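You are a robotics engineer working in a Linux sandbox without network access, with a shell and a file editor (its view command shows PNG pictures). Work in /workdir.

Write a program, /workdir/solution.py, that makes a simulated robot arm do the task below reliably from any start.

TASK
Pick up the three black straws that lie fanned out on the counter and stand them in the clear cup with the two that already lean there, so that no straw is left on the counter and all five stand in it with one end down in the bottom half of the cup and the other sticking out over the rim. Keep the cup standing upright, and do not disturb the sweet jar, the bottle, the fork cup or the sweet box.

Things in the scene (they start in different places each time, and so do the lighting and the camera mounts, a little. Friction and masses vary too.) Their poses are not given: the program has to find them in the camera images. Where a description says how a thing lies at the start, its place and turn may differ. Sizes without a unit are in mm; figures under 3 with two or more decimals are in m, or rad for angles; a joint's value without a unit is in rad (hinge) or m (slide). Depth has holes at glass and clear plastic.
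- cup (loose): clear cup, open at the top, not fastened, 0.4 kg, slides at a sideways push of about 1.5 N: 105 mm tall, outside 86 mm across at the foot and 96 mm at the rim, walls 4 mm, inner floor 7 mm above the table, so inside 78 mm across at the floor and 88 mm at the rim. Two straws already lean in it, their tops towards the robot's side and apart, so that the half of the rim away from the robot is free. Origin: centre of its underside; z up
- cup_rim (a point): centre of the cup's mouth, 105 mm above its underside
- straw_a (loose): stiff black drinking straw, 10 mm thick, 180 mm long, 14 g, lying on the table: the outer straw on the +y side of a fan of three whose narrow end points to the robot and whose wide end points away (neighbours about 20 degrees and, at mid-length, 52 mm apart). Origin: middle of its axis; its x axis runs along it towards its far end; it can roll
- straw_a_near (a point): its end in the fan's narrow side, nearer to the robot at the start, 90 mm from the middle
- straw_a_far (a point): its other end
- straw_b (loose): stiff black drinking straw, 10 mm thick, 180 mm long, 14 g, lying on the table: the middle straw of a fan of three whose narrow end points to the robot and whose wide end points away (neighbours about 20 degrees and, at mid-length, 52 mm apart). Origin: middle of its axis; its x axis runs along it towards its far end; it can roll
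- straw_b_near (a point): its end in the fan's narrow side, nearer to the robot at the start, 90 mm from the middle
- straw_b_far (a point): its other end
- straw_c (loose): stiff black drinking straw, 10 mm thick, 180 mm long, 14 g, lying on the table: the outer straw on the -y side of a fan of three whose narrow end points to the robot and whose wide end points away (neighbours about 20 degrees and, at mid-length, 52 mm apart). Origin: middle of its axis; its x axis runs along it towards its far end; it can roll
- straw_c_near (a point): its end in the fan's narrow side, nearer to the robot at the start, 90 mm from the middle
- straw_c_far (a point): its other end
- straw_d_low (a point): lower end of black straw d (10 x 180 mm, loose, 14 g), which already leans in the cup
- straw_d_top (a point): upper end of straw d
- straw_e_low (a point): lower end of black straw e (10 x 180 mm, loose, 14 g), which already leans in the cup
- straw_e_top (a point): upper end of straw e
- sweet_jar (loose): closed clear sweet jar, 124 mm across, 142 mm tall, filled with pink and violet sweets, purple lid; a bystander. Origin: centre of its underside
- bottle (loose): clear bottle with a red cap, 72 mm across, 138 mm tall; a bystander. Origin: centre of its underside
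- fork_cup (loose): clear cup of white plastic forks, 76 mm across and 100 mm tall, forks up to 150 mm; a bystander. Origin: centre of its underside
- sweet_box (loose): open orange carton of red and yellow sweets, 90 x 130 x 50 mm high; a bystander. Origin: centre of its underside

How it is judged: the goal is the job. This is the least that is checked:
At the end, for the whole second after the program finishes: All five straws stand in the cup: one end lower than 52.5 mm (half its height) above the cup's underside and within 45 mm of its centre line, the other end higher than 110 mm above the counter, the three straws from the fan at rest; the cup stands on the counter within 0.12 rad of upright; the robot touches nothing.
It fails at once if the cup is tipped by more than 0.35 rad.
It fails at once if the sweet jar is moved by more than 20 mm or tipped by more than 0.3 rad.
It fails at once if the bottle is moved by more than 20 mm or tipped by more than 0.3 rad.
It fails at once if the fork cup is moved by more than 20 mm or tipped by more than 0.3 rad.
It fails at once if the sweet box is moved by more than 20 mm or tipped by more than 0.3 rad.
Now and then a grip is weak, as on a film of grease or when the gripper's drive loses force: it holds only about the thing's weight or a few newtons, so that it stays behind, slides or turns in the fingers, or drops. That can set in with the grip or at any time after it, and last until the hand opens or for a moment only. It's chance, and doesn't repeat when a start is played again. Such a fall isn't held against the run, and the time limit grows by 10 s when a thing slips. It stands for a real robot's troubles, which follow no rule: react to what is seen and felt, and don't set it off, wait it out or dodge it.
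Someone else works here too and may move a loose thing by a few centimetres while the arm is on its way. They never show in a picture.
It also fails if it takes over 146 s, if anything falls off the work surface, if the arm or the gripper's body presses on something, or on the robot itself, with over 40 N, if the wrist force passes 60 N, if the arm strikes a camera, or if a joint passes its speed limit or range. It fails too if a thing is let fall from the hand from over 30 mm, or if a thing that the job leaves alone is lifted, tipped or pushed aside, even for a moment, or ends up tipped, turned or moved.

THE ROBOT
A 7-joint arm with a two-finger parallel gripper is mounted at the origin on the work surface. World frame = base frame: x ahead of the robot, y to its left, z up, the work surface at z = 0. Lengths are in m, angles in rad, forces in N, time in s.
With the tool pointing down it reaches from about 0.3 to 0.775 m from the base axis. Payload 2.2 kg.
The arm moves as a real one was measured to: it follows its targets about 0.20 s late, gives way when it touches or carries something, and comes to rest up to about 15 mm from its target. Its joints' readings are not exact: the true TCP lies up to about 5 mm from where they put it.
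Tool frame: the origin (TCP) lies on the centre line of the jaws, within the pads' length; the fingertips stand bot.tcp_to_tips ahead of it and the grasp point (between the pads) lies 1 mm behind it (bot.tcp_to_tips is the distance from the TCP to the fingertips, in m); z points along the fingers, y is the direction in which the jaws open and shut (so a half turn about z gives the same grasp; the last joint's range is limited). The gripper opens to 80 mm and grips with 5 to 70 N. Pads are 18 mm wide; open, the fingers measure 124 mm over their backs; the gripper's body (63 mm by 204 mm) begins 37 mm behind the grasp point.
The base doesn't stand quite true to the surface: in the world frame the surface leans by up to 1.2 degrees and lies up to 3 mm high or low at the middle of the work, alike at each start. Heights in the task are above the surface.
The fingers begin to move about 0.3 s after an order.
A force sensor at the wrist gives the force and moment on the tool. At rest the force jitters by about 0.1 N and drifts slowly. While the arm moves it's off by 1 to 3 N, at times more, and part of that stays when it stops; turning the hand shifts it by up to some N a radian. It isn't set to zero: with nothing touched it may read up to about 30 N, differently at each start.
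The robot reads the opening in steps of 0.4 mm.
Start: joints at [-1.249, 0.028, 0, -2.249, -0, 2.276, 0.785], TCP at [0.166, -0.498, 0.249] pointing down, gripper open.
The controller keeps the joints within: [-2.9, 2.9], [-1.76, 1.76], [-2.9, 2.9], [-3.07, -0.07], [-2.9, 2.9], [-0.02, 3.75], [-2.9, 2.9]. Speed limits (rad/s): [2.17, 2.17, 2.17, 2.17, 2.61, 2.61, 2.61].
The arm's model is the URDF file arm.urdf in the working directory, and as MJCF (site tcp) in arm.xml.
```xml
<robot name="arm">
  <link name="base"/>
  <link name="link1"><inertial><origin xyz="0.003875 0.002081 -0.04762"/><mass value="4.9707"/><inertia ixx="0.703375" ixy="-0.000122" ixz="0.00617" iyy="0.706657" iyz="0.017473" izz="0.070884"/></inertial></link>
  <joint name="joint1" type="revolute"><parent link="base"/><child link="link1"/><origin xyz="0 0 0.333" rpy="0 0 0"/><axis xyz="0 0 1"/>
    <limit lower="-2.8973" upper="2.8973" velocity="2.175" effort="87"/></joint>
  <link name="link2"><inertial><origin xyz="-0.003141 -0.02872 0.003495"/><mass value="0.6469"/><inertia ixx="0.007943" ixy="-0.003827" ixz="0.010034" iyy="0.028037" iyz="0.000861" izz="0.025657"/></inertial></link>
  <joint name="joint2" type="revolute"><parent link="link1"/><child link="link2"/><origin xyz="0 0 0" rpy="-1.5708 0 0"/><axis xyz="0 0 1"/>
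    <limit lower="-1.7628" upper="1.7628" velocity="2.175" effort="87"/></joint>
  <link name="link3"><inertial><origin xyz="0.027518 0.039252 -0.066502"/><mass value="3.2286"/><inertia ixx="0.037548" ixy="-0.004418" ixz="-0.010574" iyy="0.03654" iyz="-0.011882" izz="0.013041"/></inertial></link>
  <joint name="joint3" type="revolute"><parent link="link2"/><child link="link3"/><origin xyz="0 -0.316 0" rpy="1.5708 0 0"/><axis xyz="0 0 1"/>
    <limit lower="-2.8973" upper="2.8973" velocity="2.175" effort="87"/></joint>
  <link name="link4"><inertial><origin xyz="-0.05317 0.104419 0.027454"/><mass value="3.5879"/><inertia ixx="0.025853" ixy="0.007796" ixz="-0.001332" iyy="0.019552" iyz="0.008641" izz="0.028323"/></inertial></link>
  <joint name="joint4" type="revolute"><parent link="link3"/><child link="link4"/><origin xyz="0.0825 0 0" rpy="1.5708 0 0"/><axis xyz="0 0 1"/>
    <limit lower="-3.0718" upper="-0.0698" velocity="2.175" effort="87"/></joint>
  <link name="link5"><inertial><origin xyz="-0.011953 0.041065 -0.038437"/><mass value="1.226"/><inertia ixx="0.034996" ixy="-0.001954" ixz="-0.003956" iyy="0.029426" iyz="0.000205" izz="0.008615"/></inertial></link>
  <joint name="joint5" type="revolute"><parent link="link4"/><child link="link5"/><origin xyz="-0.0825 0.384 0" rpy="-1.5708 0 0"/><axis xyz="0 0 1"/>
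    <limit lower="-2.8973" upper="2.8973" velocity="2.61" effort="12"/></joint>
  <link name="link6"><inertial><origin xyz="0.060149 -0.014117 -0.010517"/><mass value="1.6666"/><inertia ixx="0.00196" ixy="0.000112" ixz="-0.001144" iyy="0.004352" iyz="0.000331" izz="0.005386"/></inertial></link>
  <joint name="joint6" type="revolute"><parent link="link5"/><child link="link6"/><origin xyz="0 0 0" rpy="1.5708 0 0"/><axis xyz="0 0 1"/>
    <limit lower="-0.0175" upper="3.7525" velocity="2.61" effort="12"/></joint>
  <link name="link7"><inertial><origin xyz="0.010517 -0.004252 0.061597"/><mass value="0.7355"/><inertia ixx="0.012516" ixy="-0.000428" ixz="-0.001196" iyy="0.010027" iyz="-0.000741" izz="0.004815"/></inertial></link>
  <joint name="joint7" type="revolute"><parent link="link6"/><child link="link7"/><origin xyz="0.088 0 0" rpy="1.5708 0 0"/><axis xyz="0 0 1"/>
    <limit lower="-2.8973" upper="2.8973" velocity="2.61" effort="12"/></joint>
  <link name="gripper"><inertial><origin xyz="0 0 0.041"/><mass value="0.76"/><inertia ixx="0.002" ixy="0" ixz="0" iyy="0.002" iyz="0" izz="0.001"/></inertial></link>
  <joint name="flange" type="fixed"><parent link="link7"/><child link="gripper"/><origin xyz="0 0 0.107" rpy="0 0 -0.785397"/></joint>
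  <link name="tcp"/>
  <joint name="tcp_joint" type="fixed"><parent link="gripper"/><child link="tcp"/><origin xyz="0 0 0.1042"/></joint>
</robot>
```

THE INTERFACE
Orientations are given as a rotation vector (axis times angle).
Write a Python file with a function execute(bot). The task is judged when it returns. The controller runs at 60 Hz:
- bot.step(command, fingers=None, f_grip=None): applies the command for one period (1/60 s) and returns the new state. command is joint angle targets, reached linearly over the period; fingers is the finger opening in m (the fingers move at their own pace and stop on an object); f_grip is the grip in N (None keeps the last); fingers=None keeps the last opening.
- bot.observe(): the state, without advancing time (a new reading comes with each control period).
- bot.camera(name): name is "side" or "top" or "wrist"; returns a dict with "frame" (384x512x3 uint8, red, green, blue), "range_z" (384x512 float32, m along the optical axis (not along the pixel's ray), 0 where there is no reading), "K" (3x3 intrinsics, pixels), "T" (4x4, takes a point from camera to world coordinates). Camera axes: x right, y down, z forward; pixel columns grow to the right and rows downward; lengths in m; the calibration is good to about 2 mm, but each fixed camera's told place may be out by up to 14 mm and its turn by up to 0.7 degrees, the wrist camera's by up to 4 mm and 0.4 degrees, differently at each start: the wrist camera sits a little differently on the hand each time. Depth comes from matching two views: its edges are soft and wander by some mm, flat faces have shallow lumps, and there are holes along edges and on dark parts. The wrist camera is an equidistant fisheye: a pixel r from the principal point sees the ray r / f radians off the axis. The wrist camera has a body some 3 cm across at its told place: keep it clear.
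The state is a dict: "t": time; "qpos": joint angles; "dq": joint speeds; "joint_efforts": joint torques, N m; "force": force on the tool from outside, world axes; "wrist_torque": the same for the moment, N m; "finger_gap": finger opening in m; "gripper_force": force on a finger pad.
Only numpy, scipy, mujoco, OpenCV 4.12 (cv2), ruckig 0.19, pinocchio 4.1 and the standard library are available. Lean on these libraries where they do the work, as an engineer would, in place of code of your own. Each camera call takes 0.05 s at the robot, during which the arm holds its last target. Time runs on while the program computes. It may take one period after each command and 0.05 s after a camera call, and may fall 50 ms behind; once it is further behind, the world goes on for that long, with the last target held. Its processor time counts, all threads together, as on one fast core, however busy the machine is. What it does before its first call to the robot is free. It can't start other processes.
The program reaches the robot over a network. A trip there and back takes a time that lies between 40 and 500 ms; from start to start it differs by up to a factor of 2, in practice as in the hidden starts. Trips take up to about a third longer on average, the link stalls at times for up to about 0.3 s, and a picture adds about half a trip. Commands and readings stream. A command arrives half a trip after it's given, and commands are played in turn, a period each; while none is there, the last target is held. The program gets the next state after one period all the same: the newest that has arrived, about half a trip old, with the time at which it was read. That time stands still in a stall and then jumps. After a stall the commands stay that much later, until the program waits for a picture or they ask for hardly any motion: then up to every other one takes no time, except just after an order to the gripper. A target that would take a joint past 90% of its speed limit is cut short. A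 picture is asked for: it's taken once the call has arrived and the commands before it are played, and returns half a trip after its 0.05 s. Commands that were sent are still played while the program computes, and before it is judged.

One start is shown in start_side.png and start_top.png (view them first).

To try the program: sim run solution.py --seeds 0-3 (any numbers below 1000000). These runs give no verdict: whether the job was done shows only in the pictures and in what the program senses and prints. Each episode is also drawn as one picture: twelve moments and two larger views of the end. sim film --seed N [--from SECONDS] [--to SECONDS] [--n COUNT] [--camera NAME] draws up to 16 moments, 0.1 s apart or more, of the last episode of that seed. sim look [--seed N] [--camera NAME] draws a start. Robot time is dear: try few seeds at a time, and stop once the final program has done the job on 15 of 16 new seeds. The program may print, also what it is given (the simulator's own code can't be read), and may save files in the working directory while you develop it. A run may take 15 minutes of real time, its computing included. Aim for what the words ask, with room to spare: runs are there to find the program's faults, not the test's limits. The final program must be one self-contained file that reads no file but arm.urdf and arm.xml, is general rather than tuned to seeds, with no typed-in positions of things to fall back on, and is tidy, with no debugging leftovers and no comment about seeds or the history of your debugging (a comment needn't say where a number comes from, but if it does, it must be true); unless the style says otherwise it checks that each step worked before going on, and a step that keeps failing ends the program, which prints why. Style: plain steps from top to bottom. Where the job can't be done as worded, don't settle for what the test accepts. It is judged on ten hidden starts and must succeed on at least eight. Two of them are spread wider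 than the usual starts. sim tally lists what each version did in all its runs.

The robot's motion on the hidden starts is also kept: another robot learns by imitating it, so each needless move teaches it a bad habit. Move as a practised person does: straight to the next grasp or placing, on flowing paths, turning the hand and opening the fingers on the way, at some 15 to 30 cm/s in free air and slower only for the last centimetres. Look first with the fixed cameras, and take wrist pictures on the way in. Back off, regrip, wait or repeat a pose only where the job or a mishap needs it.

View /workdir/start_side.png

View /workdir/start_top.png

```bash
cd /workdir; ls -la; cat arm.xml; sim --help; nproc; python -V; python -c "import matplotlib"
```

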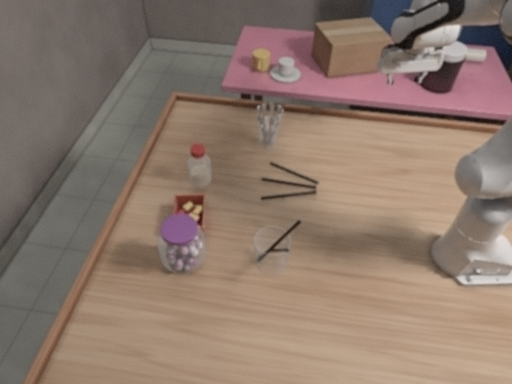

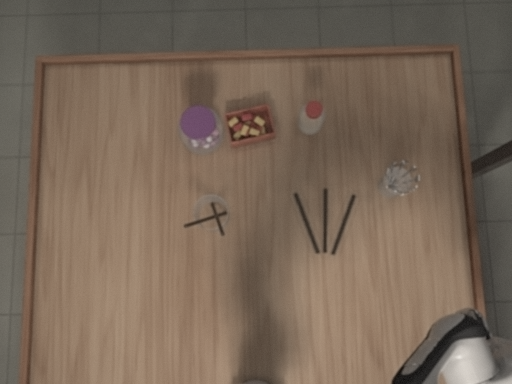

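```text
total 468
drwxr-xr-x  3 agent agent   4096 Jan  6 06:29 .
drwxr-xr-x 23 root  root    4096 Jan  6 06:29 ..
-rw-r--r--  1 agent agent   3571 Jan  1  1970 arm.urdf
-rw-r--r--  1 agent agent   2540 Jan  1  1970 arm.xml
drwxr-xr-x  2 agent agent   4096 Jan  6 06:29 pics
-rw-r--r--  1 agent agent 234694 Jan  1  1970 start_side.png
-rw-r--r--  1 agent agent 220844 Jan  1  1970 start_top.png
<mujoco model="arm">
  <compiler angle="radian" eulerseq="XYZ"/>
  <worldbody>
    <body name="link1" pos="0 0 0.333" euler="0 0 0">
      <joint name="joint1" axis="0 0 1" range="-2.8973 2.8973" armature="0.17"/>
      <inertial pos="0.003875 0.002081 -0.04762" mass="4.9707" fullinertia="0.703375 0.706657 0.070884 -0.000122 0.00617 0.017473"/>
      <body name="link2" pos="0 0 0" euler="-1.5708 0 0">
        <joint name="joint2" axis="0 0 1" range="-1.7628 1.7628" armature="0.142"/>
        <inertial pos="-0.003141 -0.02872 0.003495" mass="0.6469" fullinertia="0.007943 0.028037 0.025657 -0.003827 0.010034 0.000861"/>
        <body name="link3" pos="0 -0.316 0" euler="1.5708 0 0">
          <joint name="joint3" axis="0 0 1" range="-2.8973 2.8973" armature="0.112"/>
          <inertial pos="0.027518 0.039252 -0.066502" mass="3.2286" fullinertia="0.037548 0.03654 0.013041 -0.004418 -0.010574 -0.011882"/>
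          <body name="link4" pos="0.0825 0 0" euler="1.5708 0 0">
            <joint name="joint4" axis="0 0 1" range="-3.0718 -0.0698" armature="0.115"/>
            <inertial pos="-0.05317 0.104419 0.027454" mass="3.5879" fullinertia="0.025853 0.019552 0.028323 0.007796 -0.001332 0.008641"/>
            <body name="link5" pos="-0.0825 0.384 0" euler="-1.5708 0 0">
              <joint name="joint5" axis="0 0 1" range="-2.8973 2.8973" armature="0.0456"/>
              <inertial pos="-0.011953 0.041065 -0.038437" mass="1.226" fullinertia="0.034996 0.029426 0.008615 -0.001954 -0.003956 0.000205"/>
              <body name="link6" pos="0 0 0" euler="1.5708 0 0">
                <joint name="joint6" axis="0 0 1" range="-0.0175 3.7525" armature="0.0421"/>
                <inertial pos="0.060149 -0.014117 -0.010517" mass="1.6666" fullinertia="0.00196 0.004352 0.005386 0.000112 -0.001144 0.000331"/>
                <body name="link7" pos="0.088 0 0" euler="1.5708 0 0">
                  <joint name="joint7" axis="0 0 1" range="-2.8973 2.8973" armature="0.0293"/>
                  <inertial pos="0.010517 -0.004252 0.061597" mass="0.7355" fullinertia="0.012516 0.010027 0.004815 -0.000428 -0.001196 -0.000741"/>
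                  <body name="gripper" pos="0 0 0.107" euler="0 0 -0.785397">
                    <inertial pos="0 0 0.041" mass="0.76" diaginertia="0.002 0.002 0.001"/>
                    <site name="tcp" pos="0 0 0.1042"/>
                  </body>
                </body>
              </body>
            </body>
          </body>
        </body>
      </body>
    </body>
  </worldbody>
</mujoco>usage: sim [-h] {run,look,film,tally} ...

positional arguments:
  {run,look,film,tally}

options:
  -h, --help            show this help message and exit
4
Python 3.13.15
Traceback (most recent call last):
  File "<string>", line 1, in <module>
    import matplotlib
ModuleNotFoundError: No module named 'matplotlib'
```

```bash
cd /workdir; for c in run look film tally; do sim $c --help; done; ls pics
mkdir -p dev data
cat > dev/grab.py <<'E'
import numpy as np, pickle, time, os
def execute(bot):
    s=bot.observe(); print(s, bot.tcp_to_tips, [a for a in dir(bot) if not a.startswith('_')])
    d={}
    for n in ('top','side','wrist'):
        d[n]=bot.camera(n); print(n, bot.observe()['t'], d[n]['K'], d[n]['T'])
    d['s']=s
    i=len(os.listdir('data'))
    pickle.dump(d,open('data/g%d_%d.pkl'%(i,time.time_ns()%100000),'wb'))
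E
sim run dev/grab.py --seeds 0; ls data pics
```

```text
usage: sim run [-h] [--seeds SEEDS] [--film] program

positional arguments:
  program

options:
  -h, --help     show this help message and exit
  --seeds SEEDS
  --film
usage: sim look [-h] [--seed SEED] [--camera CAMERA]

options:
  -h, --help       show this help message and exit
  --seed SEED
  --camera CAMERA
usage: sim film [-h] [--seed SEED] [--from START] [--to STOP] [--n N]
                [--camera CAMERA]

options:
  -h, --help       show this help message and exit
  --seed SEED
  --from START
  --to STOP
  --n N
  --camera CAMERA
usage: sim tally [-h] [program]

positional arguments:
  program

options:
  -h, --help  show this help message and exit
seed 0: ran (3.37 s)
  peaks (forces smoothed over 0.04 s; joint_speed as a share of its limit): {'wrist_N': 0.05, 'joint_speed': 0.0}
  printed:
    {'t': 0.0, 'qpos': array([-1.24870319e+00,  2.79018135e-02,  1.62859923e-04, -2.24830502e+00,
           -1.11924224e-07,  2.27633055e+00,  7.85448032e-01]), 'dq': array([-0.00068801, -0.00032697, -0.00045698, -0.00027584,  0.00037478,
            0.00114349,  0.0001902 ]), 'joint_efforts': array([ -0.28328747, -28.76289637,  -0.1649938 ,  20.9761514 ,
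             0.48165059,   2.28010172,   0.06358713]), 'force': array([  3.35454786,   6.44497433, -10.7951743 ]), 'wrist_torque': array([ 0.20573845, -0.01081187,  0.05416543]), 'gripper_force': 0.0, 'finger_gap': 0.08035199999999999} 0.008 ['Unreachable', 'camera', 'observe', 'step', 'tcp_to_tips']
    top 0.4833 [[510.99713533   0.         260.08657595]
     [  0.         510.99713533 186.17975263]
     [  0.           0.           1.        ]] [[-0.01296719 -0.98116536  0.19273397  0.33630868]
     [-0.99987698  0.01442468  0.00616079 -0.05410991]
     [-0.00882488 -0.19263037 -0.98123171  1.44091131]
     [ 0.          0.          0.          1.        ]]
    side 1.1667 [[412.97902939   0.         252.72785547]
     [  0.         412.97902939 194.27365282]
     [  0.           0.           1.        ]] [[-0.99064416 -0.11017695  0.08053061  0.50087547]
     [-0.13550851  0.72420872 -0.67613547  0.73026905]
     [ 0.01617358 -0.68072224 -0.73236306  0.93688217]
     [ 0.          0.          0.          1.        ]]
    wrist 1.8583 [[297.31863964   0.         258.05671808]
     [  0.         297.31863964 186.52356413]
     [  0.           0.           1.        ]] [[-9.48399486e-01 -3.02129385e-01 -9.62094087e-02  1.95726390e-01]
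     [-3.17077191e-01  9.03028785e-01  2.89829377e-01 -5.57196203e-01]
     [-6.86105886e-04  3.05379841e-01 -9.52230372e-01  3.32976868e-01]
     [ 0.00000000e+00  0.00000000e+00  0.00000000e+00  1.00000000e+00]]
1 run
data:
g0_9370.pkl

pics:
```

```bash
cd /workdir; rm data/*; cat > dev/grab.py <<'E'
import numpy as np, pickle, time, os
def execute(bot):
    s=bot.observe()
    d={}
    for n in ('top','side','wrist'):
        d[n]=bot.camera(n); print(n, bot.observe()['t'], d[n]['T'][:3,3].round(3))
    d['s']=s
    pickle.dump(d,open('data/g%d.pkl'%(time.time_ns()//1000000),'wb'))
E
sim run dev/grab.py --seeds 0-7; ls data pics; ls -R . | head -40
```

```text
seed 0: ran (3.59 s, 0.23 s of it while the program computed)
  peaks (forces smoothed over 0.04 s; joint_speed as a share of its limit): {'wrist_N': 0.05, 'joint_speed': 0.0}
  printed:
    top 0.7083 [ 0.336 -0.054  1.441]
    side 1.3917 [0.501 0.73  0.937]
    wrist 2.0833 [ 0.196 -0.557  0.333]
seed 1: ran (3.42 s)
  peaks (forces smoothed over 0.04 s; joint_speed as a share of its limit): {'wrist_N': 0.05, 'joint_speed': 0.0}
  printed:
    top 0.4917 [ 0.309 -0.041  1.456]
    side 1.1917 [0.501 0.744 0.952]
    wrist 1.9 [ 0.196 -0.557  0.333]
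seed 2: ran (2.8 s)
  peaks (forces smoothed over 0.04 s; joint_speed as a share of its limit): {'wrist_N': 0.05, 'joint_speed': 0.0}
  printed:
    top 0.35 [ 0.327 -0.028  1.47 ]
    side 0.85 [0.499 0.752 0.976]
    wrist 1.35 [ 0.196 -0.557  0.333]
seed 3: ran (2.88 s)
  peaks (forces smoothed over 0.04 s; joint_speed as a share of its limit): {'wrist_N': 0.05, 'joint_speed': 0.0}
  printed:
    top 0.3667 [ 0.339 -0.044  1.469]
    side 0.8917 [0.48  0.762 0.942]
    wrist 1.425 [ 0.196 -0.557  0.333]
seed 4: ran (2.86 s, 0.07 s of it while the program computed)
  peaks (forces smoothed over 0.04 s; joint_speed as a share of its limit): {'wrist_N': 0.05, 'joint_speed': 0.0}
  printed:
    top 0.35 [ 0.312 -0.055  1.455]
    side 0.9167 [0.516 0.714 0.967]
    wrist 1.4083 [ 0.196 -0.557  0.333]
seed 5: ran (3.35 s)
  peaks (forces smoothed over 0.04 s; joint_speed as a share of its limit): {'wrist_N': 0.05, 'joint_speed': 0.0}
  printed:
    top 0.475 [ 0.323 -0.031  1.446]
    side 1.1583 [0.479 0.739 0.962]
    wrist 1.8417 [ 0.196 -0.557  0.333]
seed 6: ran (3.1 s)
  peaks (forces smoothed over 0.04 s; joint_speed as a share of its limit): {'wrist_N': 0.05, 'joint_speed': 0.0}
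  printed:
    top 0.4167 [ 0.347 -0.055  1.454]
    side 1.0167 [0.498 0.738 0.957]
    wrist 1.6167 [ 0.196 -0.557  0.333]
seed 7: ran (2.63 s)
  peaks (forces smoothed over 0.04 s; joint_speed as a share of its limit): {'wrist_N': 0.05, 'joint_speed': 0.0}
  printed:
    top 0.3083 [ 0.304 -0.054  1.442]
    side 0.7583 [0.48  0.73  0.962]
    wrist 1.2 [ 0.196 -0.557  0.333]
8 run
data:
g1799217042751.pkl
g1799217045340.pkl
g1799217045511.pkl
g1799217045620.pkl
g1799217054940.pkl
g1799217057142.pkl
g1799217057252.pkl
g1799217057342.pkl

pics:
.:
arm.urdf
arm.xml
data
dev
pics
start_side.png
start_top.png

./data:
g1799217042751.pkl
g1799217045340.pkl
g1799217045511.pkl
g1799217045620.pkl
g1799217054940.pkl
g1799217057142.pkl
g1799217057252.pkl
g1799217057342.pkl

./dev:
grab.py

./pics:
```

```bash
cd /workdir; cat > dev/v.py <<'E'
import pickle,glob,cv2,numpy as np
fs=sorted(glob.glob('data/g*.pkl'))
for cam in ('top','side'):
    ims=[pickle.load(open(f,'rb'))[cam]['frame'][:,:,::-1] for f in fs]
    cv2.imwrite('dev/%s.png'%cam,np.vstack([np.hstack(ims[:4]),np.hstack(ims[4:8])]))
d=pickle.load(open(fs[0],'rb'))
rows=[]
for cam in ('top','side','wrist'):
    c=d[cam];z=c['range_z'];K=c['K'];T=c['T']
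    v,u=np.mgrid[:384,:512];x=(u-K[0,2])/K[0,0];y=(v-K[1,2])/K[1,1]
    if cam=='wrist':
        r=np.hypot(x,y);x=x*np.tan(r)/r;y=y*np.tan(r)/r
    P=np.stack([x*z,y*z,z],-1)@T[:3,:3].T+T[:3,3]
    h=cv2.applyColorMap(np.clip((P[...,2]+.03)/.2*255,0,255).astype('u1'),cv2.COLORMAP_JET);h[z==0]=0
    rows.append(np.hstack([c['frame'][:,:,::-1],h]))
cv2.imwrite('dev/d.png',cv2.resize(np.vstack(rows),None,fx=1.5,fy=1.5))
E
python dev/v.py
```

View /workdir/dev/top.png

View /workdir/dev/side.png

View /workdir/dev/d.png

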